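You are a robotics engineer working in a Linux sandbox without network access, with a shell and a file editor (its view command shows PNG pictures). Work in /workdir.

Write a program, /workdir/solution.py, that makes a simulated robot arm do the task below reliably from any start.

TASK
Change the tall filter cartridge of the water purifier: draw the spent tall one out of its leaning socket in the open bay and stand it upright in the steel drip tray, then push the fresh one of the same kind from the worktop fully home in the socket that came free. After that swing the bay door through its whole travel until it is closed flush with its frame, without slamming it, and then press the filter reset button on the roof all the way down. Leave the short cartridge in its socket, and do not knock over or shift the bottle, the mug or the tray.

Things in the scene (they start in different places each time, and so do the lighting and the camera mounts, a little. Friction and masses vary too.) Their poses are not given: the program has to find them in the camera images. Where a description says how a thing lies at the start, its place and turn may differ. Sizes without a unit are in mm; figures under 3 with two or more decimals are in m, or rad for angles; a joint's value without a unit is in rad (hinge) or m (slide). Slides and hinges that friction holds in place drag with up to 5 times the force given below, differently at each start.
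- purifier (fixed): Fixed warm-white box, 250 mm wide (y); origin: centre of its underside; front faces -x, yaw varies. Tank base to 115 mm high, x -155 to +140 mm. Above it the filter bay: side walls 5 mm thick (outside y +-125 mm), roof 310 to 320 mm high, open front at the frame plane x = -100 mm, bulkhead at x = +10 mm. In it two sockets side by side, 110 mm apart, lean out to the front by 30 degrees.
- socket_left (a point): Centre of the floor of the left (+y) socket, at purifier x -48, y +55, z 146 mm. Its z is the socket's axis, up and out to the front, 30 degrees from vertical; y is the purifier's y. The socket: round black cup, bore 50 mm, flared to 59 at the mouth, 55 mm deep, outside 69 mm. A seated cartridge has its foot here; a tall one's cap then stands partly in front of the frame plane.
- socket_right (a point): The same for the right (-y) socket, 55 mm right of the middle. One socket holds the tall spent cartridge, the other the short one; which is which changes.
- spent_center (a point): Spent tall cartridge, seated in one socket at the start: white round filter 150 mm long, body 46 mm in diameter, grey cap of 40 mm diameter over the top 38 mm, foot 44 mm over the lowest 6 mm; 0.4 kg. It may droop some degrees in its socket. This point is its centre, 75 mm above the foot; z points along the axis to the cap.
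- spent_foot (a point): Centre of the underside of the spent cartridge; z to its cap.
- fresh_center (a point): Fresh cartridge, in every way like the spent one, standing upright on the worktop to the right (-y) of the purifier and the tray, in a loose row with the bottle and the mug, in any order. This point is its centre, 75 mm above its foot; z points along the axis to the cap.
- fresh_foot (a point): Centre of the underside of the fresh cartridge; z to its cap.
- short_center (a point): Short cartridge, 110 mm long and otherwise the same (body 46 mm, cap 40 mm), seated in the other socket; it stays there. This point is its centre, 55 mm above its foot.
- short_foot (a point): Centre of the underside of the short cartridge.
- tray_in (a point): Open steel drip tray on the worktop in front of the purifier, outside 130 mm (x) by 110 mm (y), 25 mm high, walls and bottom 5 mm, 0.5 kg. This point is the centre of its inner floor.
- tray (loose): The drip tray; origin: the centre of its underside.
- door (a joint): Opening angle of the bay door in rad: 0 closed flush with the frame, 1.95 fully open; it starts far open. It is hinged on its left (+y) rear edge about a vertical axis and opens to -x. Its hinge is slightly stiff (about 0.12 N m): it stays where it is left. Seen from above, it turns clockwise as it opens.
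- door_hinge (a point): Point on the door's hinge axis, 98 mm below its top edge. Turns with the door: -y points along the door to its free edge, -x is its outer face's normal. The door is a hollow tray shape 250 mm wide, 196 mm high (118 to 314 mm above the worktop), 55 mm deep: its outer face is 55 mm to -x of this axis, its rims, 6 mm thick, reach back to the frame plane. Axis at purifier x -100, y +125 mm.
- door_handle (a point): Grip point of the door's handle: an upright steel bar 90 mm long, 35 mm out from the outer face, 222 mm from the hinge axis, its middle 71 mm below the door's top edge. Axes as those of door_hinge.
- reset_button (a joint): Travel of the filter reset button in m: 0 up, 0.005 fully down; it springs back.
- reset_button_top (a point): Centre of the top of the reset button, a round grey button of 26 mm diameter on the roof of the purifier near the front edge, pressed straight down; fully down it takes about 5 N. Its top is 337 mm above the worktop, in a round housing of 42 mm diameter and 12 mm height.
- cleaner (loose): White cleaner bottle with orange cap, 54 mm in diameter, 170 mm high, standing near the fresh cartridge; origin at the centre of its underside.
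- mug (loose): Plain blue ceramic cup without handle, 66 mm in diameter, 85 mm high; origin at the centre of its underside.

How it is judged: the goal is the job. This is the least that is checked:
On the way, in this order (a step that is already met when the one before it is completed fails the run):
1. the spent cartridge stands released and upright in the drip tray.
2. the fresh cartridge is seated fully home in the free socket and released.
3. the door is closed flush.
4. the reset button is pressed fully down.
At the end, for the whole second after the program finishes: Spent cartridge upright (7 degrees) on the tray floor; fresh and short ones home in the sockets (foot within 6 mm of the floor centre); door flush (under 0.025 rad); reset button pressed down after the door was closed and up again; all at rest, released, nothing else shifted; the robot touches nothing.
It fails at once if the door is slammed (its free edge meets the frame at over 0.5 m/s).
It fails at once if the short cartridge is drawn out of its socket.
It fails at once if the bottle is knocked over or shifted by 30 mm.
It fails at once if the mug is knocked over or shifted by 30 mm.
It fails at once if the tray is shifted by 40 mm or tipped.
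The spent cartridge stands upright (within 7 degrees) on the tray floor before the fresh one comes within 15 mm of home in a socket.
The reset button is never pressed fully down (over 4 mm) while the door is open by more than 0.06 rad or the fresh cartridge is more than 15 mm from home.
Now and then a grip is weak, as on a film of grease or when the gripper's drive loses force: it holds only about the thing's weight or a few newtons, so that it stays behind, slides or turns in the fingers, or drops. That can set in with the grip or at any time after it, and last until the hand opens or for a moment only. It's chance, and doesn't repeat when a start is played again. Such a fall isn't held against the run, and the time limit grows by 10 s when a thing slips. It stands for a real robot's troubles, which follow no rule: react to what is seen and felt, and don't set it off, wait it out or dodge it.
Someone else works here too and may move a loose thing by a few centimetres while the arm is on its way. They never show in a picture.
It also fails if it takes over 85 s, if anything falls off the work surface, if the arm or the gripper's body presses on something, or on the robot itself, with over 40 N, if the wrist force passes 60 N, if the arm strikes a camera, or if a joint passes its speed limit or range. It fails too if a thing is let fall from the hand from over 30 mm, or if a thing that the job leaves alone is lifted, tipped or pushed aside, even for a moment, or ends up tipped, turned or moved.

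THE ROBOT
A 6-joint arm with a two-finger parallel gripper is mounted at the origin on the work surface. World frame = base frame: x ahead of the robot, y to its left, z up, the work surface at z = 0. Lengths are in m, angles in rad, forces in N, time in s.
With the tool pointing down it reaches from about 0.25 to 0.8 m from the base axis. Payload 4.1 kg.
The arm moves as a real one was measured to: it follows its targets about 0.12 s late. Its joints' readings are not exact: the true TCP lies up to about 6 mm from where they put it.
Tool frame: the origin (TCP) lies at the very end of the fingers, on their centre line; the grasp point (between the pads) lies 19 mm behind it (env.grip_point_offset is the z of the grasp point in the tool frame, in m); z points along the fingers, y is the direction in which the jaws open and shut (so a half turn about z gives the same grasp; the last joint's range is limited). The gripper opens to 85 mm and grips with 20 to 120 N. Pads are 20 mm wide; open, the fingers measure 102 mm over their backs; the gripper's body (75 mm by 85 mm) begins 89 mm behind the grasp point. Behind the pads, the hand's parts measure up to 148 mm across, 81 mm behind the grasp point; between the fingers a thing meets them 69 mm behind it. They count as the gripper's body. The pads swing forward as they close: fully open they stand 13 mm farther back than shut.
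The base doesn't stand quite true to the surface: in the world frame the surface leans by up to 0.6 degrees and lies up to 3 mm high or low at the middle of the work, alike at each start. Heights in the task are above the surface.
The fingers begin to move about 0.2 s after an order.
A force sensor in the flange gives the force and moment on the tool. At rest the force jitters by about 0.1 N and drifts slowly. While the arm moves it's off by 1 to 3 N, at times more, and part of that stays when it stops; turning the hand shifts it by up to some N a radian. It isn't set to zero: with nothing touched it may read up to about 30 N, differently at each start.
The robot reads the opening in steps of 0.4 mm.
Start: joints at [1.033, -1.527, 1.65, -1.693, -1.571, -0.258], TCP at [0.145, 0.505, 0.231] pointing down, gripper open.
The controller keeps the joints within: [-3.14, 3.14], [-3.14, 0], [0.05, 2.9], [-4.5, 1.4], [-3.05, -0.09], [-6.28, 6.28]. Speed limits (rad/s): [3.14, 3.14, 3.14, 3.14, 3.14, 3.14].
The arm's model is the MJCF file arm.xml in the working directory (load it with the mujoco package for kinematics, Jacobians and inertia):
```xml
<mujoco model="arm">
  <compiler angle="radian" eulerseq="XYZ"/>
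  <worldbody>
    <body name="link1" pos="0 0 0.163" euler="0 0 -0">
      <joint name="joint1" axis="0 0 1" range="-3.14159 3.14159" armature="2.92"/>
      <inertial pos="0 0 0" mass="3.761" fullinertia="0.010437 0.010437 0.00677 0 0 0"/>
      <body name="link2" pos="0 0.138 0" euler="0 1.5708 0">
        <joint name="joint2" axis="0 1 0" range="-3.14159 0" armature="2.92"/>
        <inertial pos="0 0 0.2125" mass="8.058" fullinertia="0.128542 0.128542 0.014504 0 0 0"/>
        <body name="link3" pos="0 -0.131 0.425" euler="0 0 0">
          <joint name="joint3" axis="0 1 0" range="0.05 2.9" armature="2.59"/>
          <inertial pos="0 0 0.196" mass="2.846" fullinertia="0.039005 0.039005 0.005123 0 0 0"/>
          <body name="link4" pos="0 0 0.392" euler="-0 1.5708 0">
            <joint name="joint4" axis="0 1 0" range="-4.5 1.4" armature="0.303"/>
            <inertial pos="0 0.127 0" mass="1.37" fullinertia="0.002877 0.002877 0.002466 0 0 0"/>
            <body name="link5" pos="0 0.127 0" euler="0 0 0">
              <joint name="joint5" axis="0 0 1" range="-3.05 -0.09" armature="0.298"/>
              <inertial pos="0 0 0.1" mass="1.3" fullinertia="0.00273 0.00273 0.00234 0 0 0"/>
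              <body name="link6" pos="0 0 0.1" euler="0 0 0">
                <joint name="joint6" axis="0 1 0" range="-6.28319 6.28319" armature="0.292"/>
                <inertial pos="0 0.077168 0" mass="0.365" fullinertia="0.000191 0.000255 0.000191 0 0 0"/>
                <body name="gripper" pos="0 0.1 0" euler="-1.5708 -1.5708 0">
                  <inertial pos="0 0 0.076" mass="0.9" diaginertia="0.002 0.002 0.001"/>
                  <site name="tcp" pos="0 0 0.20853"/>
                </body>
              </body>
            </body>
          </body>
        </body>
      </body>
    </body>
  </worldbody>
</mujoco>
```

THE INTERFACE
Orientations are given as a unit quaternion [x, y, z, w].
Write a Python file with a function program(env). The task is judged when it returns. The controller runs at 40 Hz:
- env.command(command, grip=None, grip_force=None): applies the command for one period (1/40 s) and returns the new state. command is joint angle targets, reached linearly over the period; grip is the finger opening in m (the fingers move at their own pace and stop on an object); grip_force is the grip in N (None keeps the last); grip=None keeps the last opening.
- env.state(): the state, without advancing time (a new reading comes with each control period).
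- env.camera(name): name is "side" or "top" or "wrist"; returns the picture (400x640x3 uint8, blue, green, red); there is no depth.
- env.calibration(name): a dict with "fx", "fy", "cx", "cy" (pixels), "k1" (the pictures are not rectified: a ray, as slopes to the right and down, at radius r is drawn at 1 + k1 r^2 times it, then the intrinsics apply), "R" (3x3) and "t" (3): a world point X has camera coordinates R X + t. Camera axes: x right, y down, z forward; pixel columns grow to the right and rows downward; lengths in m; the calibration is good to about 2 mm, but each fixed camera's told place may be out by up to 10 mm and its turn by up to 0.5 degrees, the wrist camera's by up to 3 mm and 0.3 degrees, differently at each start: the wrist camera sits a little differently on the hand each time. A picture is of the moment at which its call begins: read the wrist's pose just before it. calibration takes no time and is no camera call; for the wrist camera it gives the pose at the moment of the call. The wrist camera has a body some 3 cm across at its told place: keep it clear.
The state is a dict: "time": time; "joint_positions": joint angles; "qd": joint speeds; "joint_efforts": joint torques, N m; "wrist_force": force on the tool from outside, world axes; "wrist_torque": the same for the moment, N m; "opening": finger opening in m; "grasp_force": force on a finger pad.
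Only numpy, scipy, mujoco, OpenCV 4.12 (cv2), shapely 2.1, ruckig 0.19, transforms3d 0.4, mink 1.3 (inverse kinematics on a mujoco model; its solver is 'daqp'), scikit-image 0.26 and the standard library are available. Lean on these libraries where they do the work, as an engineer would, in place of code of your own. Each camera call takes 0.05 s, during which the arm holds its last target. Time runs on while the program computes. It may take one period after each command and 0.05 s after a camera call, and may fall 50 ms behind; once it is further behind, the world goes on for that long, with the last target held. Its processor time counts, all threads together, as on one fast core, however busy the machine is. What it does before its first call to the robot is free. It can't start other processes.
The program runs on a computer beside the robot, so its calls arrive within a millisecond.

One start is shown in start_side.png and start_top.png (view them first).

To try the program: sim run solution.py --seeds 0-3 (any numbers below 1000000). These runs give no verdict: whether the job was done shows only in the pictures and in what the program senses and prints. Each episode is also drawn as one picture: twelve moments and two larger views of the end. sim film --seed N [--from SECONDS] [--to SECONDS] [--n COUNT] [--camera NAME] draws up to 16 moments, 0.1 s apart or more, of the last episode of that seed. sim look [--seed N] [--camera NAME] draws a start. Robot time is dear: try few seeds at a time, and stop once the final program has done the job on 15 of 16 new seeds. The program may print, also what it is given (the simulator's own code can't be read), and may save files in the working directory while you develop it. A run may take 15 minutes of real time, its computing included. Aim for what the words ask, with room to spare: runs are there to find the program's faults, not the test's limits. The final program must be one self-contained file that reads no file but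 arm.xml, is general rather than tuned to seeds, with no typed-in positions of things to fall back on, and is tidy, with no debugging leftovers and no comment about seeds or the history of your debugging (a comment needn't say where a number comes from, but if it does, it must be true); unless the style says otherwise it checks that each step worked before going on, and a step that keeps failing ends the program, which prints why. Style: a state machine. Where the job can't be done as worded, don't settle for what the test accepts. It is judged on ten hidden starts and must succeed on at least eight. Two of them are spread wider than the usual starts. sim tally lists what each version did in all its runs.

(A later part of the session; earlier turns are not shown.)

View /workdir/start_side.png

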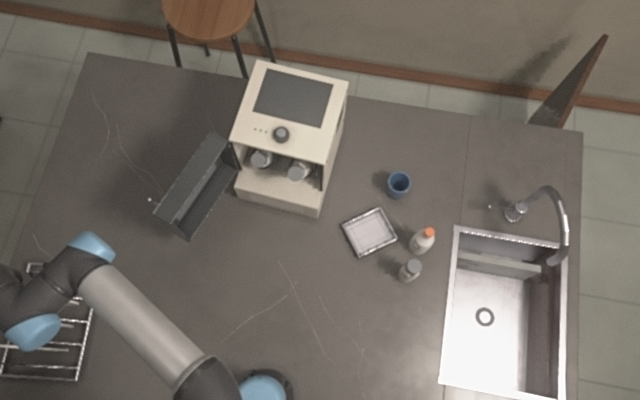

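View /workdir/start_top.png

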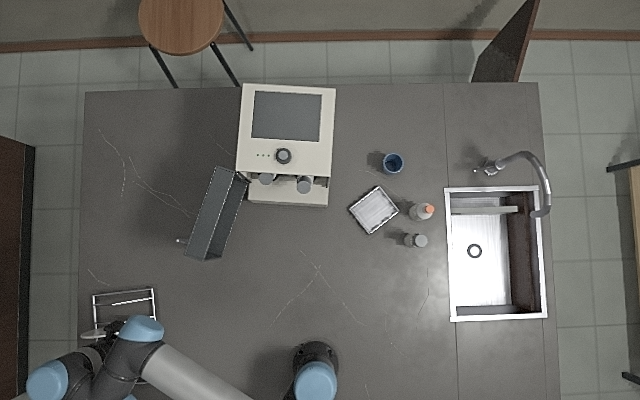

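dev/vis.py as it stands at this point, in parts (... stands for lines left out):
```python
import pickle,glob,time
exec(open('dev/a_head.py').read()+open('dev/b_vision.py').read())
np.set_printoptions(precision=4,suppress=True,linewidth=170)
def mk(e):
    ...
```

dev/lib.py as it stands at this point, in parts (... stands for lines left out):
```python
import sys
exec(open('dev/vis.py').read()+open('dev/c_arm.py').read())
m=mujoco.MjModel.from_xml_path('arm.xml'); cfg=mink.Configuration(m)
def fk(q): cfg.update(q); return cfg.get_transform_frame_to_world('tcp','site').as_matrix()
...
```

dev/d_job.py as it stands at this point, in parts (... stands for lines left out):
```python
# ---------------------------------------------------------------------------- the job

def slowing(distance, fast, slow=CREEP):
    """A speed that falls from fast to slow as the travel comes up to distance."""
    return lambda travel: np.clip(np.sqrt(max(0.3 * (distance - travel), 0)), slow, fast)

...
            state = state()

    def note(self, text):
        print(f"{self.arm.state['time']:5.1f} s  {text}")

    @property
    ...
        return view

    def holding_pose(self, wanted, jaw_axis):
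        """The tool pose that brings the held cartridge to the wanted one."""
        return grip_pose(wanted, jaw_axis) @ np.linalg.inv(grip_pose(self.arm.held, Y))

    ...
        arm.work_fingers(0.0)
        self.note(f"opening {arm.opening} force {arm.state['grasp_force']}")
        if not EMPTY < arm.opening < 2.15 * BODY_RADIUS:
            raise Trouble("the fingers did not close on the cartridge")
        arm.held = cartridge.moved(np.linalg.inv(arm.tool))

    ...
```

```bash
cd /workdir; cp dev/d_job.py dev/d_job_v0.py; python - <<'E'
s=open('dev/b_vision.py').read()
s=s.replace("ring(length, CAP_RADIUS - 0.0007, around, False, (along > length)[..., 0] | (np.cos(around) > 0))","ring(length, cap, around, False, (along > length)[..., 0] | (np.cos(around) > 0))").replace("ring(shoulder, CAP_RADIUS - 0.0003, front","ring(shoulder, cap, front").replace("3), CAP_RADIUS, hand))","3), cap, hand))")
s=s.replace("    shoulder = length - CAP_LENGTH\n","    shoulder, cap = length - CAP_LENGTH, CAP_RADIUS - 0.0007     # the cap's facets make it look thinner\n")
s=s.replace("np.arange(-0.009, 0.037, 0.003)","np.arange(-0.003, 0.037, 0.003)")
s=s.replace("    return apply(socket, SOCKET_DEPTH / 2 * Z) + (lift[:, None] - SOCKET_DEPTH / 2) * axes, axes","    lift = lift + BODY_RADIUS * np.hypot(droop, sway)\n    return apply(socket, SOCKET_PIVOT * Z) + (lift[:, None] - SOCKET_PIVOT) * axes, axes")
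s=s.replace("[0.0004, 0.001, 0.03], SOCKET_DEPTH / 2,","[0.0004, 0.001, 0.03], SOCKET_PIVOT,")
s=s.replace("def find_tall_side(views, purifier):","def find_tall_side(view, purifier):").replace("cartridge_scores(views, feet, axes, length=length","cartridge_scores([view], feet, axes, length=length")
a=s.index('def find_coloured'); b=s.index('def tray_scores')
s=s[:a]+'''def find_coloured(views, ground, allowed, mix, height, radius):
    """The ground point under the patch that stands out most in a mix of blue, green and red, and by how much."""
    sigma = radius / (ground[1, 0, 0] - ground[0, 0, 0])
    scores = []
    for view in views:
        pixels = view.project(ground + height * Z)
        plan = view.sample(view.image, pixels).astype(np.float32)
        colour = plan @ np.float32(mix) / (plan.mean(-1) + 20)
        patch = cv2.GaussianBlur(colour, None, 0.6 * sigma) - cv2.GaussianBlur(colour, None, 2 * sigma)
        seen = view.sample(view.clear, pixels)
        scores.append(patch * cv2.erode(seen, np.ones((2 * int(sigma) + 3,) * 2)))
    score = np.min(scores, 0) * allowed
    return ground.reshape(-1, 3)[score.argmax()], score.max()


def find_bottle(views, ground, allowed=True):
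    return find_coloured(views, ground, allowed, (-1, -1, 2), BOTTLE_HEIGHT - 0.005, 0.012)


def find_mug(views, ground, allowed=True):
    return find_coloured(views, ground, allowed, (1, 0, -1), 0.7 * MUG_HEIGHT, MUG_RADIUS)


def find_button(view, purifier):
    """The top of the reset button, and the quality of the fit."""
    around = np.arange(24) * np.pi / 12
    rows = np.vstack([outline(radius * heading(around) + drop * Z, heading(around + np.pi / 2))
                      for radius, drop in ((BUTTON_RADIUS, 0.0), (HOUSING_RADIUS, -BUTTON_TRAVEL))])
    tops = square(apply(purifier, BUTTON_TOP), 0.03, 0.001).reshape(-1, 3)
    guess = tops[view.support(outline(rows[:, :3] + tops[:, None], rows[:, 3:6])).argmax()]
    found, quality = fit_pose([view], rows, pose(guess), [0.003, 0.003] + [1e-5] * 4, (3, 2))
    return found[:3, 3], quality


'''+s[b:]
s=s.replace('''    def hide(self, points):''','''    def changes_since(self, earlier):
        """A view with only those edges that are new or gone since an earlier picture of this camera."""
        result = copy.copy(self)
        result.slopes = cv2.GaussianBlur(self.slopes - earlier.slopes, None, 0.8)
        return result

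    def hide(self, points):''')
a=s.index('    def on_level'); b=s.index('    def changes_since')
s=s[:a]+s[b:]
s+='''
def lying_candidates(centres, yaws, pitches=(0.0,)):
    """Feet and axes of lying cartridges, for every combination."""
    yaw, pitch = grid(yaws, pitches).reshape(-1, 2).T
    axes = heading(yaw) * np.cos(pitch)[:, None] + np.sin(pitch)[:, None] * Z
    feet = centres[:, None] + (np.abs(np.sin(pitch))[:, None] * Z - axes) * TALL / 2
    return feet.reshape(-1, 3), np.tile(axes, (len(centres), 1))


def search_dropped(before, after, rests):
    """Likely places of a dropped cartridge, best first, from the fixed cameras' pictures before and after.

    rests: points of the surfaces on which it may have come to rest.
    """
    changes = [new.changes_since(old) for old, new in zip(before, after)]
    busy = []
    for view in changes:
        strength = np.linalg.norm(view.slopes[..., ::2], axis=-1)
        amount = cv2.GaussianBlur(strength / (strength + 4), None, 6)
        busy.append(view.sample(amount, view.project(rests[:, None] + BODY_RADIUS * Z))[:, 0])
    rests = rests[np.argsort(-np.min(busy, 0))[:900]]
    feet, axes = lying_candidates(rests + BODY_RADIUS * Z, np.radians(np.arange(0, 360, 10)))
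    found = best_cartridges(changes + after, feet, axes, 2) + best_cartridges(after + changes, rests, Z)
    return [cartridge for cartridge, _ in sorted(found, key=lambda item: -item[1])]


def find_lying(views, near):
    """A cartridge that lies about there, either way round, flat or propped up; and the quality of the fit."""
    yaws = yaw_of(near.axis) + (np.radians(np.arange(-15, 16, 5)) + [[0], [np.pi]]).ravel()
    centres = square(near.at(TALL / 2) - abs(near.axis[2]) * TALL / 2 * Z, 0.028, 0.004).reshape(-1, 3)
    fits = []
    for lift, pitches in ((0.0, (0.0,)), (0.002, (-0.22, 0.22)), (TRAY_HEIGHT, (0.0,))):
        guess, _ = best_cartridges(views, *lying_candidates(centres + lift * Z, yaws, pitches))[0]
        fits.append(fit_cartridge(views, guess, [0.004, 0.004, 0.05], TALL / 2, (8, 5, 3, 2)))
    return max(fits, key=lambda item: cartridge_scores(views, item[0].foot, item[0].axis))

'''
open('dev/b_vision.py','w').write(s)

s=open('dev/a_head.py').read()
s=s.replace("from dataclasses import dataclass\n","import copy\nimport itertools\nfrom collections import Counter\nfrom dataclasses import dataclass\nfrom enum import Enum, auto\n")
s=s.replace("SOCKET_LEAN, SOCKET_DEPTH = np.radians(30), 0.055\n","SOCKET_LEAN, SOCKET_DEPTH = np.radians(30), 0.055\nSOCKET_PIVOT = 0.023                                  # a drooping cartridge crosses the axis at this height\n")
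s=s.replace('''def socket_pose(''','''def square(centre, reach, step):
    """A level grid of points about a centre."""
    offsets = np.arange(-reach, reach + step / 2, step)
    return centre + grid(offsets, offsets, [0.0])[:, :, 0]


def level_distance(a, b):
    return np.linalg.norm((a - b)[..., :2], axis=-1)


def rotation_between(start, goal):
    return Rotation.from_matrix(goal[:3, :3] @ start[:3, :3].T).as_rotvec()


def socket_pose(''')
a=s.index('# Gripper.'); b=s.index('# ---------------------------------------------------------------------------- geometry')
s=s[:a]+'''# Gripper.
GRASP_POINT = np.array([0.0, 0.0, -0.019])
PAD_HALF_WIDTH = 0.011
FULLY_OPEN, AROUND_BODY, AROUND_CAP = 0.085, 0.072, 0.064
EMPTY = 0.025                                         # below this opening the fingers hold no cartridge
GRIP_FORCE = 70.0
GRIP_HEIGHT = 0.117                                   # of the fingertips above the foot, in a grip on the cap
WEIGHT = 4.0                                          # of a cartridge

# Motion: speeds in m/s, and in rad/s for joints and the door.
CRUISE, CARRY, NEAR, GUARDED, CREEP = 0.45, 0.35, 0.08, 0.025, 0.012
JOINT_SPEED, DOOR_SPEED = 2.2, 0.8
ABOVE_PURIFIER = 0.375                                # fingertip height that clears the door and the button

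# Checks.
GOOD_FIT = 0.42                                       # share of an outline that has to lie on edges
TRIES = 4                                             # failures of one step that end the job


'''+s[b:]
s+='''
def grip_pose(cartridge, jaw, height=GRIP_HEIGHT, slant=0.0):
    """The tool on a cartridge, jaws along 'jaw': in line with it over the cap, or slanted across its body."""
    x = unit(np.cross(cartridge.axis, jaw))
    in_line = np.column_stack([x, np.cross(x, cartridge.axis), -cartridge.axis])
    beyond = 0.008 if slant else 0.0
    return pose(cartridge.at(height), in_line @ turn(-slant * Y)) @ pose(beyond * Z)


def backed(tool, distance):
    return tool @ pose(-distance * Z)

'''
open('dev/a_head.py','w').write(s)

s=open('dev/c_arm.py').read()
s=s.replace("rotvec = Rotation.from_matrix(goal[:3, :3] @ previous[:3, :3].T).as_rotvec()","rotvec = rotation_between(previous, goal)")
s=s.replace('''class Bumped(Trouble):
    """The hand met something where the way should be free."""


''','').replace("raise Bumped(","raise Trouble(")
s=s.replace('''    def step(self, **gripper):''','''    def spheres(self, tool, opening, joints=None):
        """Rows of centre and radius that cover the hand, what it holds and, given its joints, the wrist."""
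        rows = [(0, 0, -0.135, 0.05), (0, 0, -0.185, 0.05), (0, 0, -0.245, 0.05), (*self.camera, 0.025)]
        for hand in (1, -1):
            rows += [(0, hand * (opening / 2 + out), -back, radius) for out, back, radius in
                     ((0.003, 0.014, 0.012), (0.004, 0.036, 0.013), (0.008, 0.062, 0.017))]
            rows.append((0, hand * 0.05, -0.1, 0.026))
        if self.held is not None:
            rows += [(*self.held.at(height), BODY_RADIUS + 0.003) for height in (0.015, 0.05, 0.085, 0.13)]
        rows = np.array(rows)
        rows[:, :3] = apply(tool, rows[:, :3])
        if joints is None:
            return rows
        self.kinematics.update(joints)
        links = [self.kinematics.data.body(name).xpos for name in ("link4", "link5", "link6")]
        return np.vstack([rows, np.column_stack([links, [0.07, 0.06, 0.06]])])

    def step(self, **gripper):''')
s=s.replace('''        self.usual_force = self.force
''','''        self.usual_force = self.force
        self.camera = apply(np.linalg.inv(self.target), camera_pose(env.calibration("wrist"))[:3, 3])
''')
s=s.replace('''        frame = np.linalg.inv(pose(calibration["t"], np.array(calibration["R"])))
        view = View(self.env.camera(name), calibration, frame)''','''        view = View(self.env.camera(name), calibration, camera_pose(calibration))''')
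s=s.replace('''def timing(''','''def camera_pose(calibration):
    return np.linalg.inv(pose(calibration["t"], np.array(calibration["R"])))


def timing(''')
s=s.replace('''            self.held = None
            raise Slipped''','''            self.held = None
            raise Slipped''')
s=s.replace('''        for _ in range(20):
            self.step()
            if np.abs''','''        for _ in range(20):
            self.step()
            if np.abs''')
open('dev/c_arm.py','w').write(s)
E
cat > dev/d_job.py <<'E'

# ---------------------------------------------------------------------------- what is where

class Scene:
    """The things as last seen. Ground points carry the height of the worktop."""

    def __init__(self, purifier, side, door):
        self.purifier, self.side, self.door = purifier, side, door
        self.level = purifier[2, 3]
        self.tray = self.bottle = self.mug = None
        self.other = None                   # foot of the upright cartridge that is not being handled

    @property
    def socket(self):
        return socket_pose(self.purifier, self.side)

    def ground(self, step):
        """A grid over the worktop in front and to the right of the purifier, and the same in its frame."""
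        x, y = self.purifier[:2, 3]
        points = grid(x + np.arange(-0.52, 0.15, step), y + np.arange(-0.72, 0.25, step), [self.level])[:, :, 0]
        return points, apply(np.linalg.inv(self.purifier), points)

    def map_worktop(self, views):
        """Find the tray, the bottle and the mug with the fixed cameras."""
        ground, local = self.ground(0.004)
        right = local[..., 1] < -HALF_WIDTH - 0.025
        front = (local[..., 0] < TANK_FRONT - 0.04) & (local[..., 1] < 0.06)
        self.tray, quality = find_tray(views, ground, np.radians(np.arange(0, 180, 6)), right | front)
        require(quality > 0.35, "the tray was not found")
        self.bottle, _ = find_bottle(views, ground, right)
        self.mug, _ = find_mug(views, ground, right)

    def update_bystanders(self, view):
        """Follow the bottle and the mug where a wrist picture shows them."""
        bottle, strength = find_bottle([view], square(self.bottle, 0.06, 0.003))
        if strength > 0.3:
            self.bottle = bottle
        mug, strength = find_mug([view], square(self.mug, 0.09, 0.003))
        if strength > 0.2 and level_distance(mug, self.mug) > 0.015:
            self.mug = mug

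    def vacant(self, points):
        """Those points on which a cartridge could stand beside the other things."""
        others = [thing for thing in (self.bottle, self.mug, self.other) if thing is not None]
        return points[np.all([level_distance(points, thing) > 0.042 for thing in others], 0)]

    def in_tray(self, point, margin=0.0):
        return np.all(np.abs(apply(np.linalg.inv(self.tray), point)[..., :2]) < TRAY_HALF - margin, -1)

    def obstacles(self):
        """Footprints with their heights."""
        def box(frame, x0, x1, y0, y1):
            return shapely.Polygon(apply(frame, [(x0, y0, 0), (x1, y0, 0), (x1, y1, 0), (x0, y1, 0)])[:, :2])

        door, (x, y), w = door_pose(self.purifier, self.door), TRAY_HALF - TRAY_WALL / 2, HALF_WIDTH
        things = [(box(self.purifier, TANK_FRONT, BACK_X, -w, w), TANK_TOP),
                  (box(self.purifier, FRAME_X - 0.022, FRAME_X, -0.08, 0.08), 0.255),
                  (box(self.purifier, FRAME_X, BACK_X, -w, w), BUTTON_TOP[2]),
                  (box(door, -DOOR_DEPTH, 0, -DOOR_WIDTH, 0) | box(door, -0.1, 0, -0.23, -0.21), DOOR_TOP),
                  (box(self.tray, -x, x, -y, y).exterior.buffer(TRAY_WALL / 2), TRAY_HEIGHT),
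                  (shapely.Point(self.bottle[:2]).buffer(BOTTLE_RADIUS), BOTTLE_HEIGHT),
                  (shapely.Point(self.mug[:2]).buffer(MUG_RADIUS), MUG_HEIGHT),
                  (shapely.Point(0, 0).buffer(0.11), 0.24)]
        if self.other is not None:
            things.append((shapely.Point(self.other[:2]).buffer(BODY_RADIUS), TALL + TRAY_WALL))
        return things

    def clearance(self, spheres):
        """The least gap between these spheres and any thing."""
        points = shapely.points(spheres[:, :2])
        return min((np.hypot(shapely.distance(footprint, points), np.maximum(spheres[:, 2] - self.level - height, 0))
                    - spheres[:, 3]).min() for footprint, height in self.obstacles())


# ---------------------------------------------------------------------------- the job

def require(condition, problem):
    if not condition:
        raise Trouble(problem)


def slowing(distance, fast, slow=CREEP):
    """A speed that falls from fast to slow as the travel comes up to distance."""
    return lambda travel: np.clip(np.sqrt(max(0.3 * (distance - travel), 0)), slow, fast)


def at_height(tool, height):
    return shifted(tool, max(height - tool[2, 3], 0) * Z)


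def poses_along(route, spacing=0.04):
    for start, goal in zip(route, route[1:]):
        shift, rotvec = goal[:3, 3] - start[:3, 3], rotation_between(start, goal)
        count = 1 + int(max(np.linalg.norm(shift), 0.2 * np.linalg.norm(rotvec)) / spacing)
        for share in np.linspace(0, 1, count + 1)[1:]:
            yield pose(start[:3, 3] + share * shift, turn(share * rotvec) @ start[:3, :3])


class State(Enum):
    SURVEY = auto()
    GRIP_SEATED = auto()
    DRAW_OUT = auto()
    SET_DOWN = auto()
    GRIP_STANDING = auto()
    INSERT = auto()
    CHECK_HOME = auto()
    CLOSE_DOOR = auto()
    PRESS_RESET = auto()
    LOOK_NEARBY = auto()                    # this and the next two recover a cartridge that got away
    SEARCH = auto()
    GRIP_LYING = auto()
    DONE = auto()


# Where to go on when a step has failed with the hand empty. Otherwise the step is tried again.
AFTER_FAILURE = {State.GRIP_SEATED: State.LOOK_NEARBY, State.DRAW_OUT: State.LOOK_NEARBY,
                 State.SET_DOWN: State.LOOK_NEARBY, State.GRIP_STANDING: State.LOOK_NEARBY,
                 State.INSERT: State.LOOK_NEARBY, State.CHECK_HOME: State.SEARCH,
                 State.GRIP_LYING: State.SEARCH, State.LOOK_NEARBY: State.SEARCH}


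class Job:
    """Each state is the method of the same name: it returns the next state, or raises Trouble."""

    def __init__(self, env):
        self.arm = Arm(env)
        self.parked = at_height(self.arm.target, ABOVE_PURIFIER)
        self.scene = None
        self.fixed_views = []               # the fixed cameras' pictures of the start
        self.front_view = None              # the wrist camera's picture of the open bay
        self.spent_in_tray = False          # until then the spent cartridge is handled, then the fresh one
        self.cartridge = None               # the one being handled, where it last rested
        self.free_force = None              # force reading just before the last grip
        self.button = None

    def run(self):
        state, failures = State.SURVEY, Counter()
        while state is not State.DONE:
            self.report(state.name)
            try:
                state = getattr(self, state.name.lower())()
            except Trouble as trouble:
                failures[state] += 1
                self.report(f"{state.name} failed: {trouble}")
                if failures[state] >= TRIES:
                    self.report(f"Giving up: {state.name} failed {TRIES} times, last because {trouble}.")
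                    return
                if self.arm.held is None:
                    state = AFTER_FAILURE.get(state, state)
                elif state not in (State.DRAW_OUT, State.INSERT):
                    state = State.SET_DOWN
        self.report("Done: cartridge changed, door closed, reset pressed.")

    def report(self, text):
        print(f"{self.arm.state['time']:5.1f} s  {text}")

    # ------------------------------------------------------------------------ moves

    def route_to(self, goal):
        """The lowest way to goal, up, across and down, that keeps clear of things; None if there is none."""
        arm, scene, start = self.arm, self.scene, self.arm.target
        corner = apply(scene.purifier, (TANK_FRONT - 0.08, -HALF_WIDTH - 0.09, 0.0))
        lowest = max(start[2, 3], goal[2, 3])
        for height, detour in itertools.product(np.arange(lowest, max(lowest, 0.5) + 0.01, 0.02), (False, True)):
            across = [at_height(start, height), at_height(goal, height)]
            if detour:
                before, after = (level_distance(end[:3, 3], corner) for end in across)
                halfway = turn(before / (before + after) * rotation_between(start, goal)) @ start[:3, :3]
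                across.insert(1, pose([*corner[:2], height], halfway))
            hand = np.vstack([arm.spheres(tool, arm.opening) for tool in poses_along(across)])
            if scene.clearance(hand) > 0.025 and self.can_follow([start, *across, goal]):
                return [*across, goal]
        return None

    def can_follow(self, route):
        """Whether the arm reaches all of a route without its wrist meeting things or the worktop."""
        arm, joints, wrists = self.arm, self.arm.joints, []
        for tool in poses_along(route, 0.08):
            try:
                joints = arm.inverse(tool, joints)
            except Trouble:
                return False
            wrists.append(arm.spheres(tool, arm.opening, joints)[-3:])
        wrists = np.vstack(wrists)
        return self.scene.clearance(wrists) > 0.02 and (wrists[:, 2] - wrists[:, 3]).min() > 0.03

    def travel(self, *goals):
        """Go to the first of these goals that has a clear way, and return its index."""
        for index, goal in enumerate(goals):
            route = self.route_to(goal)
            if route is not None:
                self.arm.move(*route, speed=CRUISE if self.arm.held is None else CARRY, blend=0.025)
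                return index
        raise Trouble(f"there is no clear way to {goals[0][:3, 3].round(3)}")

    def by_room(self, options, opening, tool_of):
        """Options without those that leave the hand no room; tight ones go last, otherwise the order stays."""
        gaps = [self.scene.clearance(self.arm.spheres(tool_of(option), opening)) for option in options]
        order = sorted(range(len(options)), key=lambda i: -min(gaps[i], 0.022))
        roomy = [options[i] for i in order if gaps[i] > 0.002]
        require(roomy, "there is no room for the hand")
        return roomy

    def jaw_directions(self, point):
        """Level directions for the jaws at this point, first those that keep the camera towards the base."""
        return heading(yaw_of(point) + np.pi / 2 + np.radians(sorted(range(-165, 180, 15), key=abs)))

    def holding_pose(self, wanted, jaw):
        """The tool pose that brings the held cartridge to the wanted one."""
        return grip_pose(wanted, jaw) @ np.linalg.inv(grip_pose(self.arm.held, Y))

    def bay_lookout(self, y):
        return self.scene.purifier @ tool_pose((-0.22, y, 0.29), 0.0, np.radians(40))

    def in_bay(self):
        x, y, z = apply(np.linalg.inv(self.scene.purifier), self.arm.target[:3, 3])
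        return -0.19 < x < FRAME_X + 0.03 and abs(y) < 0.1 and 0.2 < z < 0.35

    def leave_bay(self):
        """With the hand at the socket, go up along its axis until all is clear of it, then out to the front."""
        arm, scene = self.arm, self.scene
        if self.in_bay():
            lowest = arm.target[:3, 3] - TALL * scene.socket[:3, 2] if arm.held is None else arm.held.moved(arm.target).foot
            height = apply(np.linalg.inv(scene.socket), lowest)[2]
            rise = max((0.025 if arm.held is None else SOCKET_DEPTH + 0.015) - height, 0)
            clear = shifted(arm.target, rise * scene.socket[:3, 2])
            arm.move(clear, shifted(clear, -(0.06 if arm.held is None else 0.11) * scene.purifier[:3, 0]),
                     speed=CARRY, blend=0.005)

    def close_fingers(self):
        arm = self.arm
        self.free_force = arm.zero_force()
        arm.work_fingers(0.0)
        self.debug(f"opening {arm.opening:.4f} force {arm.state['grasp_force']:.1f}")
        require(EMPTY < arm.opening < 2 * BODY_RADIUS + 0.004, "the fingers did not close on the cartridge")
        require(arm.state["grasp_force"] > 0.4 * GRIP_FORCE, "the grip has no force")
        arm.held = self.cartridge.moved(np.linalg.inv(arm.tool))

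    def look_at_held(self):
        """Measure how the cartridge sits in the fingers. Returns the picture, its slide and its turn."""
        arm = self.arm
        view = arm.look()
        tool, before = arm.tool, arm.held
        found, quality = find_held(view, tool, before.moved(tool))
        arm.held = found.moved(np.linalg.inv(tool))
        view.hide(cartridge_outline(found.foot, found.axis, view.eye)[:, :3])
        slide = np.linalg.norm(arm.held.foot - GRASP_POINT) - np.linalg.norm(before.foot - GRASP_POINT)
        self.debug(f"held {arm.held} q {quality:.2f} slide {slide:.4f}")
        return view, slide, angle_between(arm.held.axis, before.axis)

    def grip_has_slipped(self):
        _, slide, turned = self.look_at_held()
        slipped = slide > 0.008 or turned > 0.12 or self.arm.state["grasp_force"] < 0.4 * GRIP_FORCE
        if slipped:
            self.report(f"the cartridge slid {slide * 1000:.0f} mm and turned {np.degrees(turned):.0f} degrees")
        return slipped

    def lower_until_touch(self, foot):
        """Lower the held cartridge to stand at this point; returns how much higher than that it stopped."""
        arm = self.arm
        gap = arm.held.moved(arm.target).foot[2] - foot[2]
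        touched = arm.feel(-Z, gap + 0.02, slowing(gap - 0.004, GUARDED), WEIGHT + 2)
        require(touched, "the cartridge did not touch down")
        return arm.held.moved(arm.tool).foot[2] - foot[2]

    def push_home(self, zero=None):
        """Push the held cartridge down the socket; returns how far short of the floor it stopped."""
        arm, to_socket = self.arm, np.linalg.inv(self.scene.socket)
        gap = arm.held.moved(to_socket @ arm.target).foot[2]
        stopped = arm.feel(-self.scene.socket[:3, 2], gap + 0.012, slowing(gap - 0.005, GUARDED), 14, zero, give=0.001)
        short = arm.held.moved(to_socket @ arm.tool).foot[2]
        self.debug(f"stopped {stopped} short {short:.4f}")
        return short

    def let_go(self, opening):
        self.cartridge = self.arm.held.moved(self.arm.tool)
        self.arm.work_fingers(opening)

    def spot_standing(self, reach):
        """Find the upright cartridge again with the wrist camera; returns how far it is from where it was."""
        view, last = self.arm.look(), self.cartridge
        self.scene.update_bystanders(view)
        found, quality = find_standing(view, self.scene.vacant(square(last.foot, reach, 0.002).reshape(-1, 3)))
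        self.debug(f"standing {found.foot} q {quality:.2f} s {cartridge_scores([view], found.foot, found.axis):.2f}")
        require(quality > GOOD_FIT, "no upright cartridge is seen there")
        self.cartridge = Cartridge(found.foot, Z)
        return level_distance(found.foot, last.foot)

    def debug(self, text):
        self.report("      " + text)

    # ------------------------------------------------------------------------ states

    def survey(self):
        arm = self.arm
        if not self.fixed_views:
            self.fixed_views = [arm.look("top"), arm.look("side")]
        top = self.fixed_views[0]
        rough, quality = fit_pose([top], ROOF_OUTLINE, search_purifier(top), [0.01, 0.01] + [0.001] * 3 + [0.05])
        require(quality > GOOD_FIT, "the purifier was not found")
        self.scene = Scene(rough, 0, None)
        lookout = self.bay_lookout(0.0)
        arm.set_fingers(0.0)
        arm.move(at_height(arm.target, ABOVE_PURIFIER), at_height(lookout, ABOVE_PURIFIER), lookout)
        self.front_view = arm.look()
        purifier, quality = find_front(self.front_view, rough)
        require(quality > GOOD_FIT, "the purifier's front was not recognised")
        side, lead = find_tall_side(self.front_view, purifier)
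        require(lead > 0.2, "it is not clear which cartridge is the tall one")
        for view in self.fixed_views:
            align_camera(view, purifier)
        door, door_quality = find_door(self.fixed_views, purifier, np.arange(1.0, 2.0, 0.01))
        require(door_quality > GOOD_FIT, "the door was not found")
        self.scene = Scene(purifier, side, door)
        self.scene.map_worktop(self.fixed_views)
        self.scene.other = self.fresh_candidates(self.fixed_views)[0].foot
        self.cartridge, _ = find_seated([self.front_view], self.scene.socket)
        self.debug(f"purifier {purifier[:3, 3]} q {quality:.2f} side {side} {lead:.2f} door {door:.2f} {door_quality:.2f} tray {self.scene.tray[:2, 3]} fresh {self.scene.other}")
        return State.GRIP_SEATED

    def fresh_candidates(self, views):
        """Upright cartridges to the right of the purifier, outside the tray, the likeliest first."""
        ground, local = self.scene.ground(0.004)
        feet = ground[(local[..., 1] < -HALF_WIDTH - 0.025) & ~self.scene.in_tray(ground, -0.015)]
        return [cartridge for cartridge, _ in best_cartridges(views, self.scene.vacant(feet), Z, 3)]

    def grip_seated(self):
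        arm, scene = self.arm, self.scene
        jaw = scene.purifier[:3, 1]
        arm.set_fingers(AROUND_CAP)
        arm.move(backed(grip_pose(self.cartridge, jaw), 0.065))
        view = arm.look()
        scene.purifier, _ = fit_pose([view, self.front_view], FRONT_OUTLINE, scene.purifier, FRONT_SPREAD)
        self.cartridge, quality = find_seated([view], scene.socket)
        self.debug(f"seated {self.cartridge.moved(np.linalg.inv(scene.socket))} q {quality:.2f}")
        require(quality > GOOD_FIT, "the cartridge is not seen in its socket")
        grip = grip_pose(self.cartridge, jaw)
        arm.move(backed(grip, 0.045), grip, speed=NEAR, blend=0.005, bump=10)
        self.close_fingers()
        return State.DRAW_OUT

    def draw_out(self):
        arm, scene = self.arm, self.scene
        held = arm.held.moved(arm.target)
        distance = SOCKET_DEPTH + 0.022 - held.moved(np.linalg.inv(scene.socket)).foot[2]
        zero = self.free_force - WEIGHT * Z
        stuck = arm.feel(held.axis, distance, slowing(distance, 0.06, 0.02), 30, zero, give=0.001)
        require(not stuck, "the cartridge sticks in its socket")
        if self.grip_has_slipped():
            foot = arm.held.moved(np.linalg.inv(scene.socket) @ arm.target).foot
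            if foot[2] > SOCKET_DEPTH:
                self.aim_at_socket(max(foot[2], SOCKET_DEPTH + 0.01))
            if self.push_home(zero) < 0.02:
                self.let_go(AROUND_CAP)
                raise Slipped("the grip was weak, so the cartridge was put back")
        return State.SET_DOWN

    def aim_at_socket(self, height):
        socket = self.scene.socket
        self.arm.move(self.holding_pose(Cartridge(apply(socket, height * Z), socket[:3, 2]), socket[:3, 1]),
                      speed=NEAR, bump=10)

    def place_in_tray(self):
        """The middle of the tray's floor, or as near to it as the swing of the door allows."""
        scene = self.scene
        away = (scene.tray[:3, 3] - apply(scene.purifier, HINGE)) * [1, 1, 0]
        lacking = np.hypot(DOOR_WIDTH, DOOR_DEPTH) + BODY_RADIUS + 0.015 - np.linalg.norm(away)
        return apply(scene.tray, TRAY_WALL * Z) + np.clip(lacking, 0, 0.02) * unit(away)

    def place_on_worktop(self):
        """The nearest spot in front of the purifier with room to stand a cartridge and grip it again."""
        scene = self.scene
        spots = apply(scene.purifier, grid(np.arange(-0.33, -0.21, 0.02), np.arange(-0.2, 0.03, 0.02), [0.0]))
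        spots = spots.reshape(-1, 3) * [1, 1, 0] + scene.level * Z
        room = [min(scene.clearance(np.array([[*spot, 0.0]])), 0.09) for spot in spots] * ~scene.in_tray(spots)
        return spots[np.argmax(room - 0.01 * level_distance(spots, self.arm.target[:3, 3]))]

    def set_down(self):
        """Stand the held cartridge upright: the spent one in the tray, the fresh one on the worktop."""
        arm, scene = self.arm, self.scene
        self.leave_bay()
        foot = self.place_on_worktop() if self.spent_in_tray else self.place_in_tray()

        def above(jaw, gap):
            return self.holding_pose(Cartridge(foot + gap * Z, Z), jaw)

        jaws = self.by_room(list(self.jaw_directions(foot)), AROUND_CAP, lambda jaw: above(jaw, 0.035))
        jaw = jaws[self.travel(*(above(jaw, 0.1) for jaw in jaws))]
        for _ in range(4):
            view, _, turned = self.look_at_held()
            last = foot
            if not self.spent_in_tray:
                scene.update_bystanders(view)
                scene.tray, quality = find_tray([view], square(scene.tray[:3, 3], 0.07, 0.002),
                                                np.radians(np.arange(0, 180, 4)))
                self.debug(f"tray {scene.tray[:3, 3]} q {quality:.2f}")
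                require(quality > 0.3, "the tray is not seen under the hand")
                foot = self.place_in_tray()
            low = arm.held.moved(arm.target).foot[2] < foot[2] + 0.05
            if low and level_distance(foot, last) < 0.012 and turned < 0.05:
                break
            arm.move(above(jaw, 0.034), speed=CARRY)
        high = self.lower_until_touch(foot)
        self.debug(f"touch {high:.4f}")
        if high > 0.014:
            arm.move(shifted(arm.target, 0.04 * Z), speed=CARRY)
            _, slide, _ = self.look_at_held()
            require(slide > high - 0.012, "the cartridge came down on something")
            self.lower_until_touch(foot)
        else:
            scene.level = foot[2] + high - (0.0 if self.spent_in_tray else TRAY_WALL)
        self.let_go(AROUND_CAP if arm.opening < 2 * CAP_RADIUS else AROUND_BODY)
        arm.move(backed(arm.target, 0.09), speed=CARRY)
        self.spot_standing(0.02)
        return self.after_standing()

    def after_standing(self):
        """Once the spent cartridge stands in the tray it is the fresh one's turn."""
        scene = self.scene
        if not self.spent_in_tray and scene.in_tray(self.cartridge.foot, BODY_RADIUS - 0.002):
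            self.spent_in_tray = True
            fresh, scene.other = scene.other, self.cartridge.foot
            self.cartridge = Cartridge(fresh * [1, 1, 0] + scene.level * Z, Z)
        return State.GRIP_STANDING

    def grip_standing(self):
        arm = self.arm
        arm.set_fingers(AROUND_CAP)

        def roomy_jaws():
            return self.by_room(list(self.jaw_directions(self.cartridge.foot)), AROUND_CAP,
                                lambda jaw: grip_pose(self.cartridge, jaw))

        jaws = roomy_jaws()
        jaw = jaws[self.travel(*(backed(grip_pose(self.cartridge, jaw), 0.09) for jaw in jaws))]
        self.spot_standing(0.06)
        for _ in range(5):
            if self.scene.clearance(arm.spheres(grip_pose(self.cartridge, jaw), AROUND_CAP)) < 0.012:
                jaw = roomy_jaws()[0]
                self.travel(backed(grip_pose(self.cartridge, jaw), 0.09))
            arm.move(backed(grip_pose(self.cartridge, jaw), 0.045), speed=CARRY, bump=10)
            if self.spot_standing(0.06) < 0.005:
                break
            arm.move(backed(arm.target, 0.03), speed=CARRY)
        else:
            raise Trouble("the cartridge keeps moving")
        arm.move(grip_pose(self.cartridge, jaw), speed=NEAR, bump=8)
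        require(self.spot_standing(0.04) < 0.006, "the cartridge is not between the fingers")
        self.close_fingers()
        arm.move(backed(arm.target, 0.02), speed=NEAR)
        if self.grip_has_slipped():
            arm.feel(-Z, 0.03, lambda _: CREEP, WEIGHT + 2)
            arm.work_fingers(AROUND_CAP)
            raise Slipped("the grip was weak, so the cartridge was put back")
        return State.INSERT if self.spent_in_tray else State.SET_DOWN

    def insert(self):
        arm, scene = self.arm, self.scene
        self.leave_bay()
        socket, outward = scene.socket, -scene.purifier[:3, 0]
        ready = self.holding_pose(Cartridge(apply(socket, (SOCKET_DEPTH + 0.02) * Z), socket[:3, 2]), socket[:3, 1])
        self.travel(shifted(ready, 0.11 * outward))
        arm.move(shifted(ready, 0.045 * outward), speed=CARRY)
        view, _, _ = self.look_at_held()
        if angle_between(arm.held.axis, -Z) > 0.2:
            self.report("the cartridge has turned in the fingers and needs a new grip")
            arm.move(shifted(arm.target, 0.065 * outward), speed=CARRY)
            return State.SET_DOWN
        scene.purifier, _ = fit_pose([view, self.front_view], FRONT_OUTLINE, scene.purifier, FRONT_SPREAD)
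        self.aim_at_socket(SOCKET_DEPTH + 0.013)
        short = self.push_home()
        if short > 0.007:
            _, slide, _ = self.look_at_held()
            require(short - slide < 0.008, f"the cartridge stopped {short * 1000:.0f} mm short of home")
        self.let_go(AROUND_CAP)
        return State.CHECK_HOME

    def look_in_socket(self):
        """Find the handled cartridge in the socket; returns its height over the floor, or None if it is not there."""
        scene = self.scene
        self.leave_bay()
        lookout = self.bay_lookout(scene.side * 0.045)
        if np.linalg.norm(lookout[:3, 3] - self.arm.target[:3, 3]) < 0.07:
            self.arm.move(lookout)
        else:
            self.travel(lookout)
        view = self.arm.look()
        found, quality = find_seated([view], scene.socket, np.arange(0, 0.045, 0.004))
        self.debug(f"socket {found.moved(np.linalg.inv(scene.socket))} q {quality:.2f} s {cartridge_scores([view], found.foot, found.axis, lowest=SOCKET_DEPTH):.2f}")
        if quality < 0.5:
            return None
        self.cartridge = found
        return apply(np.linalg.inv(scene.socket), found.foot)[2]

    def check_home(self):
        arm, scene = self.arm, self.scene
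        height = self.look_in_socket()
        require(height is not None, "the fresh cartridge is not seen in the socket")
        if height > 0.012:
            arm.work_fingers(0.0)
            arm.move(backed(grip_pose(self.cartridge, scene.purifier[:3, 1], TALL), 0.012), speed=NEAR)
            arm.feel(-self.cartridge.axis, height + 0.02, lambda _: CREEP, 18)
            arm.set_fingers(AROUND_CAP)
            height = self.look_in_socket()
            require(height is not None and height <= 0.012, "the fresh cartridge does not go home")
        return State.CLOSE_DOOR

    def close_door(self):
        """Push the door shut with the side of the closed fingertips, riding along with its outer face."""
        arm, scene = self.arm, self.scene
        contact = np.array([-DOOR_DEPTH - PAD_HALF_WIDTH - 0.002, -0.165, DOOR_TOP - 0.025])

        def pusher(angle):
            return door_pose(scene.purifier, angle) @ tool_pose(contact, 0.0)

        arm.set_fingers(0.0)
        arm.move(at_height(arm.target, ABOVE_PURIFIER), at_height(pusher(scene.door + 0.2), ABOVE_PURIFIER))
        angle, quality = find_door([arm.look()], scene.purifier, scene.door + np.arange(-0.2, 0.4, 0.005))
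        self.debug(f"door {scene.door:.3f} {angle:.3f} q {quality:.2f}")
        start, end = max(angle, scene.door) + 0.15, 0.05
        arm.move(at_height(pusher(start), ABOVE_PURIFIER), at_height(pusher(start), DOOR_TOP + 0.015), blend=0.005)
        arm.move(pusher(start), speed=NEAR, bump=8)
        try:
            arm.follow(lambda speed: [pusher(start + (end - start) * share)
                                      for share in timing(start - end, speed, 1.0)], DOOR_SPEED, 15)
            onward = unit(pusher(0.0)[:3, 3] - pusher(end)[:3, 3])
            stopped = arm.feel(onward, 0.02, lambda _: CREEP, 10)
        finally:
            x, y, _ = apply(np.linalg.inv(door_pose(scene.purifier, 0.0)), arm.tool[:3, 3])
            scene.door = yaw_of(contact) - np.arctan2(y, x)
            clear = arm.target @ pose(0.015 * X)
            arm.move(clear, at_height(clear, ABOVE_PURIFIER), speed=CARRY, blend=0.008)
        arm.move(scene.purifier @ tool_pose(BUTTON_TOP + [-0.005, 0, 0.05], 0.0, np.radians(8)))
        view = arm.look()
        roof, _ = fit_pose([view], ROOF_OUTLINE, scene.purifier, [0.003] * 6)
        felt = scene.door
        scene.door, quality = find_door([view], roof, np.arange(-0.01, 0.5, 0.004))
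        self.debug(f"stopped {stopped} felt {felt:.3f} seen {scene.door:.3f} q {quality:.2f}")
        require(stopped and felt < 0.05 and scene.door < 0.018, f"the door is open by {scene.door:.3f} rad")
        self.button, quality = find_button(view, scene.purifier)
        self.debug(f"button {apply(np.linalg.inv(scene.purifier), self.button)} q {quality:.2f}")
        require(quality > GOOD_FIT, "the reset button was not found")
        return State.PRESS_RESET

    def press_reset(self):
        arm, yaw = self.arm, yaw_of(self.scene.purifier[:3, 0])
        arm.move(tool_pose(self.button + 0.012 * Z, yaw), speed=NEAR, bump=10)
        zero = arm.zero_force()
        touched = arm.feel(-Z, 0.025, lambda _: CREEP, 1.5, zero)
        first = arm.tool[2, 3]
        stopped = touched and arm.feel(-Z, 0.012, lambda _: 0.008, 12, zero)
        stroke = first - arm.tool[2, 3]
        arm.wait(0.2)
        arm.move(backed(arm.target, 0.06), speed=CARRY)
        arm.settle()
        self.debug(f"touch {first - self.button[2]:.4f} stroke {stroke:.4f}")
        require(stopped and stroke > 0.6 * BUTTON_TRAVEL, "the button did not go down to its stop")
        return State.DONE

    def look_nearby(self):
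        """After a failed grip or a slip: is the cartridge in the socket, or upright under the hand?"""
        arm, scene = self.arm, self.scene
        arm.work_fingers(FULLY_OPEN if arm.opening > AROUND_CAP + 0.002 else AROUND_CAP)
        if self.in_bay():
            require(self.look_in_socket() is not None, "the cartridge is not in the socket")
            return State.CHECK_HOME if self.spent_in_tray else State.GRIP_SEATED
        below = arm.target[:3, 3] * [1, 1, 0] + scene.level * Z
        arm.move(at_height(arm.target, TALL + 0.07), speed=CARRY)
        self.cartridge = Cartridge(below + TRAY_WALL * Z * scene.in_tray(below), Z)
        self.spot_standing(0.06)
        return self.after_standing()

    def search(self):
        """Clear the view, look for what has changed on the worktop, and check it from close up."""
        arm, scene = self.arm, self.scene
        self.leave_bay()
        arm.set_fingers(FULLY_OPEN)
        self.travel(self.parked)
        arm.settle()
        views = [arm.look("top"), arm.look("side")]
        for view, earlier in zip(views, self.fixed_views):
            view.frame = earlier.frame
        scene.map_worktop(views)
        ground, local = scene.ground(0.006)
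        beside = np.abs(local[..., 1]) > HALF_WIDTH
        ledge = ~beside & (local[..., 0] > TANK_FRONT)
        rests = (ground + ledge[..., None] * TANK_TOP * Z)[beside | (local[..., 0] < FRAME_X)]
        guesses = search_dropped(self.fixed_views, views, scene.vacant(rests))
        self.debug(f"guesses {guesses}")
        if self.spent_in_tray:
            guesses += self.fresh_candidates(views)[:2]
        for guess in guesses:
            self.cartridge = guess
            try:
                return self.inspect_guess()
            except Trouble as trouble:
                self.report(str(trouble))
        if self.look_in_socket() is not None:
            return State.CHECK_HOME if self.spent_in_tray else State.GRIP_SEATED
        raise Trouble("the cartridge is nowhere to be seen")

    def inspect_guess(self):
        upright, centre = self.cartridge.tilt < 0.5, self.cartridge.at(TALL / 2)
        self.travel(*(tool_pose(centre + (0.14 + rise) * Z, yaw_of(jaw) - np.pi / 2)
                      for rise in (0.0, 0.08, 0.2) for jaw in self.jaw_directions(centre)[:5]))
        if upright:
            self.spot_standing(0.04)
            return self.after_standing()
        self.spot_lying()
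        return State.GRIP_LYING

    def spot_lying(self):
        view, last = self.arm.look(), self.cartridge
        self.scene.update_bystanders(view)
        self.cartridge, quality = find_lying([view], last)
        self.debug(f"lying {self.cartridge} q {quality:.2f} s {cartridge_scores([view], self.cartridge.foot, self.cartridge.axis):.2f}")
        require(quality > GOOD_FIT, "no lying cartridge is seen there")
        return np.linalg.norm(self.cartridge.at(TALL / 2) - last.at(TALL / 2))

    def grip_lying(self):
        """Grip the body with the hand slanted towards the cap, so that it can then be stood on its foot."""
        arm = self.arm

        def grip(option):
            return grip_pose(self.cartridge, unit(np.cross(Z, self.cartridge.axis)), *option)

        options = [(height, np.radians(slant)) for slant in (45, 57, 70, 80) for height in (0.092, 0.072, 0.128)]
        options = self.by_room(options, AROUND_BODY, grip)
        arm.set_fingers(AROUND_BODY)
        option = options[self.travel(*(shifted(grip(option), 0.09 * Z) for option in options))]
        for _ in range(4):
            arm.move(shifted(grip(option), 0.045 * Z), speed=CARRY, bump=10)
            if self.spot_lying() < 0.006:
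                break
        arm.move(shifted(grip(option), 0.012 * Z), speed=NEAR, bump=8)
        arm.feel(-Z, 0.012, lambda _: GUARDED, 4)
        self.close_fingers()
        arm.move(shifted(arm.target, 0.02 * Z), speed=NEAR)
        if self.grip_has_slipped():
            arm.feel(-Z, 0.02, lambda _: CREEP, WEIGHT + 2)
            arm.work_fingers(AROUND_BODY)
            raise Slipped("the grip was weak, so the cartridge was put back")
        return State.SET_DOWN


def program(env):
    Job(env).run()
E
sh dev/build.sh; sim run dev/logged.py --seeds 3,5,7
```

```text
seed 3: ran (56.0 s, 2.08 s of it while the program computed)
  peaks (forces smoothed over 0.04 s; joint_speed as a share of its limit): {'wrist_N': 16.48, 'joint_speed': 0.62}; upsets: ['fresh was moved 25 mm at 12.7 s']
  printed:
    tag 94874
      0.0 s  SURVEY
      4.0 s        purifier [ 0.6877  0.0385 -0.0003] q 0.86 side 1 0.61 door 1.75 0.91 tray [ 0.4447 -0.2072] fresh [ 0.5717 -0.3935 -0.0003]
      4.0 s  GRIP_SEATED
      5.5 s        seated Cartridge(foot=array([ 0.0024, -0.0001,  0.0033]), axis=array([-0.1265,  0.0049,  0.992 ])) q 0.65
      7.5 s        opening 0.0360 force 70.4
      7.5 s  DRAW_OUT
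      9.1 s        held Cartridge(foot=array([0.0009, 0.0003, 0.1174]), axis=array([-0.0018, -0.0006, -1.    ])) q 0.66 slide -0.0001
      9.1 s  SET_DOWN
     12.0 s        held Cartridge(foot=array([0.0001, 0.0006, 0.1176]), axis=array([ 0.0029, -0.0008, -1.    ])) q 0.71 slide 0.0002
     12.0 s        tray [ 0.4464 -0.2053  0.0015] q 0.75
     13.1 s        held Cartridge(foot=array([-0.0003,  0.0007,  0.1177]), axis=array([ 0.0066, -0.0004, -1.    ])) q 0.81 slide 0.0001
     13.1 s        tray [ 0.4456 -0.2005  0.003 ] q 0.73
     15.2 s        touch 0.0007
     16.6 s        standing [ 0.4472 -0.205   0.0089] q 0.72 s 0.62
     16.6 s  GRIP_STANDING
     17.9 s        standing [ 0.5555 -0.3712  0.0037] q 0.75 s 0.63
     18.8 s        standing [ 0.5559 -0.3713  0.0037] q 0.74 s 0.64
     19.9 s        standing [ 0.5556 -0.3715  0.0034] q 0.73 s 0.61
     20.6 s        opening 0.0360 force 71.2
     21.3 s        held Cartridge(foot=array([0.    , 0.0001, 0.1362]), axis=array([ 0.0022, -0.0002, -1.    ])) q 0.74 slide 0.0182
     21.3 s  the cartridge slid 18 mm and turned 0 degrees
     24.5 s  GRIP_STANDING failed: the grip was weak, so the cartridge was put back
     24.5 s  LOOK_NEARBY
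     25.9 s        standing [ 0.5561 -0.3708  0.0035] q 0.74 s 0.65
     25.9 s  GRIP_STANDING
     26.7 s        standing [ 0.5563 -0.371   0.0031] q 0.72 s 0.65
     27.6 s        standing [ 0.5562 -0.3713  0.0032] q 0.72 s 0.63
     28.6 s        standing [ 0.5559 -0.3715  0.0031] q 0.73 s 0.60
     29.4 s        opening 0.0360 force 71.2
     30.0 s        held Cartridge(foot=array([0.0002, 0.0001, 0.1178]), axis=array([-0.0004,  0.0011, -1.    ])) q 0.73 slide 0.0000
     30.0 s  INSERT
     33.5 s        held Cartridge(foot=array([ 0.0007, -0.    ,  0.1175]), axis=array([-0.0035,  0.0027, -1.    ])) q 0.72 slide -0.0002
     37.8 s        stopped True short 0.0015
     38.3 s  CHECK_HOME
     40.1 s        socket Cartridge(foot=array([0.0025, 0.0001, 0.0033]), axis=array([-0.1268, -0.0061,  0.9919])) q 0.67 s 0.67
     40.1 s  CLOSE_DOOR
     42.7 s        door 1.755 1.739 q 0.59
     50.6 s        stopped True felt -0.006 seen -0.007 q 0.64
     50.6 s        button [-0.0557  0.0004  0.337 ] q 0.58
     50.6 s  PRESS_RESET
     54.7 s        touch 0.0011 stroke 0.0049
     54.7 s  Done: cartridge changed, door closed, reset pressed.
seed 5: ran (46.5 s, 1.7 s of it while the program computed)
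  peaks (forces smoothed over 0.04 s; joint_speed as a share of its limit): {'wrist_N': 15.13, 'joint_speed': 0.62}
  printed:
    tag 98045
      0.0 s  SURVEY
      3.6 s        purifier [ 0.7123  0.093  -0.0038] q 0.87 side 1 0.76 door 1.66 0.95 tray [ 0.4873 -0.1904] fresh [ 0.6043 -0.335  -0.0038]
      3.6 s  GRIP_SEATED
      5.3 s        seated Cartridge(foot=array([ 0.0014, -0.    ,  0.0018]), axis=array([-0.0643,  0.    ,  0.9979])) q 0.55
      7.2 s        opening 0.0364 force 70.3
      7.2 s  DRAW_OUT
      8.9 s        held Cartridge(foot=array([0.0024, 0.0001, 0.1174]), axis=array([-0.0106,  0.0008, -0.9999])) q 0.64 slide -0.0002
      8.9 s  SET_DOWN
     12.0 s        held Cartridge(foot=array([0.0018, 0.0008, 0.1174]), axis=array([-0.0095,  0.0011, -1.    ])) q 0.79 slide 0.0000
     12.0 s        tray [ 0.4853 -0.1871 -0.0047] q 0.51
     13.1 s        held Cartridge(foot=array([0.002 , 0.0004, 0.1174]), axis=array([-0.0105,  0.0029, -0.9999])) q 0.81 slide -0.0001
     13.1 s        tray [ 0.4839 -0.1858 -0.0045] q 0.53
     14.8 s        touch 0.0058
     16.2 s        standing [ 0.485  -0.1873  0.0065] q 0.76 s 0.59
     16.2 s  GRIP_STANDING
     17.4 s        standing [ 0.6015 -0.3359  0.0009] q 0.71 s 0.64
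     18.3 s        standing [ 0.6016 -0.3363  0.0012] q 0.72 s 0.59
     19.3 s        standing [ 0.6015 -0.3365  0.0009] q 0.69 s 0.61
     20.0 s        opening 0.0360 force 71.0
     20.7 s        held Cartridge(foot=array([0.0001, 0.0007, 0.1181]), axis=array([ 0.0014,  0.0019, -1.    ])) q 0.78 slide 0.0001
     20.7 s  INSERT
     24.5 s        held Cartridge(foot=array([0.0007, 0.0005, 0.1177]), axis=array([-0.0016,  0.0047, -1.    ])) q 0.84 slide -0.0004
     28.8 s        stopped True short 0.0020
     29.3 s  CHECK_HOME
     31.1 s        socket Cartridge(foot=array([0.0026, 0.0001, 0.0034]), axis=array([-0.1316, -0.0065,  0.9913])) q 0.82 s 0.82
     31.1 s  CLOSE_DOOR
     33.5 s        door 1.665 1.677 q 0.91
     41.4 s        stopped True felt -0.012 seen -0.007 q 0.56
     41.4 s        button [-0.057   0.0003  0.3369] q 0.71
     41.4 s  PRESS_RESET
     45.2 s        touch 0.0042 stroke 0.0044
     45.2 s  Done: cartridge changed, door closed, reset pressed.
seed 7: ran (65.48 s, 1.72 s of it while the program computed)
  peaks (forces smoothed over 0.04 s; joint_speed as a share of its limit): {'wrist_N': 15.53, 'joint_speed': 0.63}
  printed:
    tag 03440
      0.0 s  SURVEY
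      3.6 s        purifier [ 0.7069  0.1007 -0.0003] q 0.77 side -1 0.73 door 1.67 0.90 tray [ 0.493  -0.2521] fresh [ 0.4149 -0.4033 -0.0003]
      3.6 s  GRIP_SEATED
      5.2 s        seated Cartridge(foot=array([0.001 , 0.0001, 0.0017]), axis=array([-0.0469, -0.0041,  0.9989])) q 0.60
      7.1 s        opening 0.0360 force 70.8
      7.1 s  DRAW_OUT
      8.8 s        held Cartridge(foot=array([ 0.0094, -0.0001,  0.1143]), axis=array([-0.0501, -0.0006, -0.9987])) q 0.66 slide -0.0029
      8.8 s  SET_DOWN
     11.8 s        held Cartridge(foot=array([ 0.0084, -0.0003,  0.1143]), axis=array([-0.0459,  0.0008, -0.9989])) q 0.74 slide -0.0001
     11.8 s        tray [ 0.4913 -0.2525 -0.0011] q 0.54
     13.0 s        held Cartridge(foot=array([ 0.0077, -0.0003,  0.1176]), axis=array([-0.0428,  0.0016, -0.9991])) q 0.80 slide 0.0032
     13.0 s        tray [ 0.4914 -0.2528 -0.0014] q 0.52
     14.5 s        touch 0.0066
     15.9 s        standing [ 0.4918 -0.2523  0.0099] q 0.67 s 0.46
     15.9 s  GRIP_STANDING
     17.1 s        standing [ 0.4081 -0.4018  0.0048] q 0.76 s 0.62
     18.0 s        standing [ 0.4079 -0.4019  0.0044] q 0.75 s 0.62
     19.1 s        standing [ 0.4078 -0.4021  0.0039] q 0.72 s 0.59
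     19.7 s        opening 0.0360 force 70.7
     20.4 s        held Cartridge(foot=array([-0.0001, -0.    ,  0.1182]), axis=array([ 0.0022, -0.0001, -1.    ])) q 0.76 slide 0.0001
     20.4 s  INSERT
     23.9 s        held Cartridge(foot=array([ 0.0011, -0.0005,  0.1182]), axis=array([-0.0012,  0.0009, -1.    ])) q 0.67 slide 0.0000
     27.9 s        stopped True short 0.0048
     28.4 s  CHECK_HOME
     30.2 s        socket Cartridge(foot=array([0.0026, 0.0002, 0.0032]), axis=array([-0.1312, -0.0079,  0.9913])) q 0.65 s 0.72
     30.2 s  CLOSE_DOOR
     32.8 s        door 1.672 1.684 q 0.86
     40.6 s        stopped True felt -0.005 seen -0.008 q 0.60
     40.6 s        button [-0.055  -0.0012  0.337 ] q 0.36
     40.6 s  CLOSE_DOOR failed: the reset button was not found
     40.6 s  CLOSE_DOOR
     41.7 s        door -0.008 0.001 q 0.86
     47.0 s        stopped True felt -0.006 seen -0.002 q 0.63
     47.0 s        button [-0.0539 -0.0008  0.337 ] q 0.37
     47.0 s  CLOSE_DOOR failed: the reset button was not found
     47.0 s  CLOSE_DOOR
     48.1 s        door -0.002 0.002 q 0.80
     53.5 s        stopped True felt -0.006 seen -0.000 q 0.60
     53.5 s        button [-0.0554 -0.001   0.337 ] q 0.41
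     53.5 s  CLOSE_DOOR failed: the reset button was not found
     53.5 s  CLOSE_DOOR
     54.6 s        door -0.000 0.001 q 0.76
     60.0 s        stopped True felt -0.006 seen 0.001 q 0.64
     60.0 s        button [-0.0554 -0.0024  0.337 ] q 0.57
     60.0 s  PRESS_RESET
     64.2 s        touch 0.0002 stroke 0.0047
     64.2 s  Done: cartridge changed, door closed, reset pressed.
seed 3 drawn, picture: /workdir/pics/film_36_3.png
seed 5 drawn, picture: /workdir/pics/film_36_5.png
seed 7 drawn, picture: /workdir/pics/film_36_7.png
3 run
```

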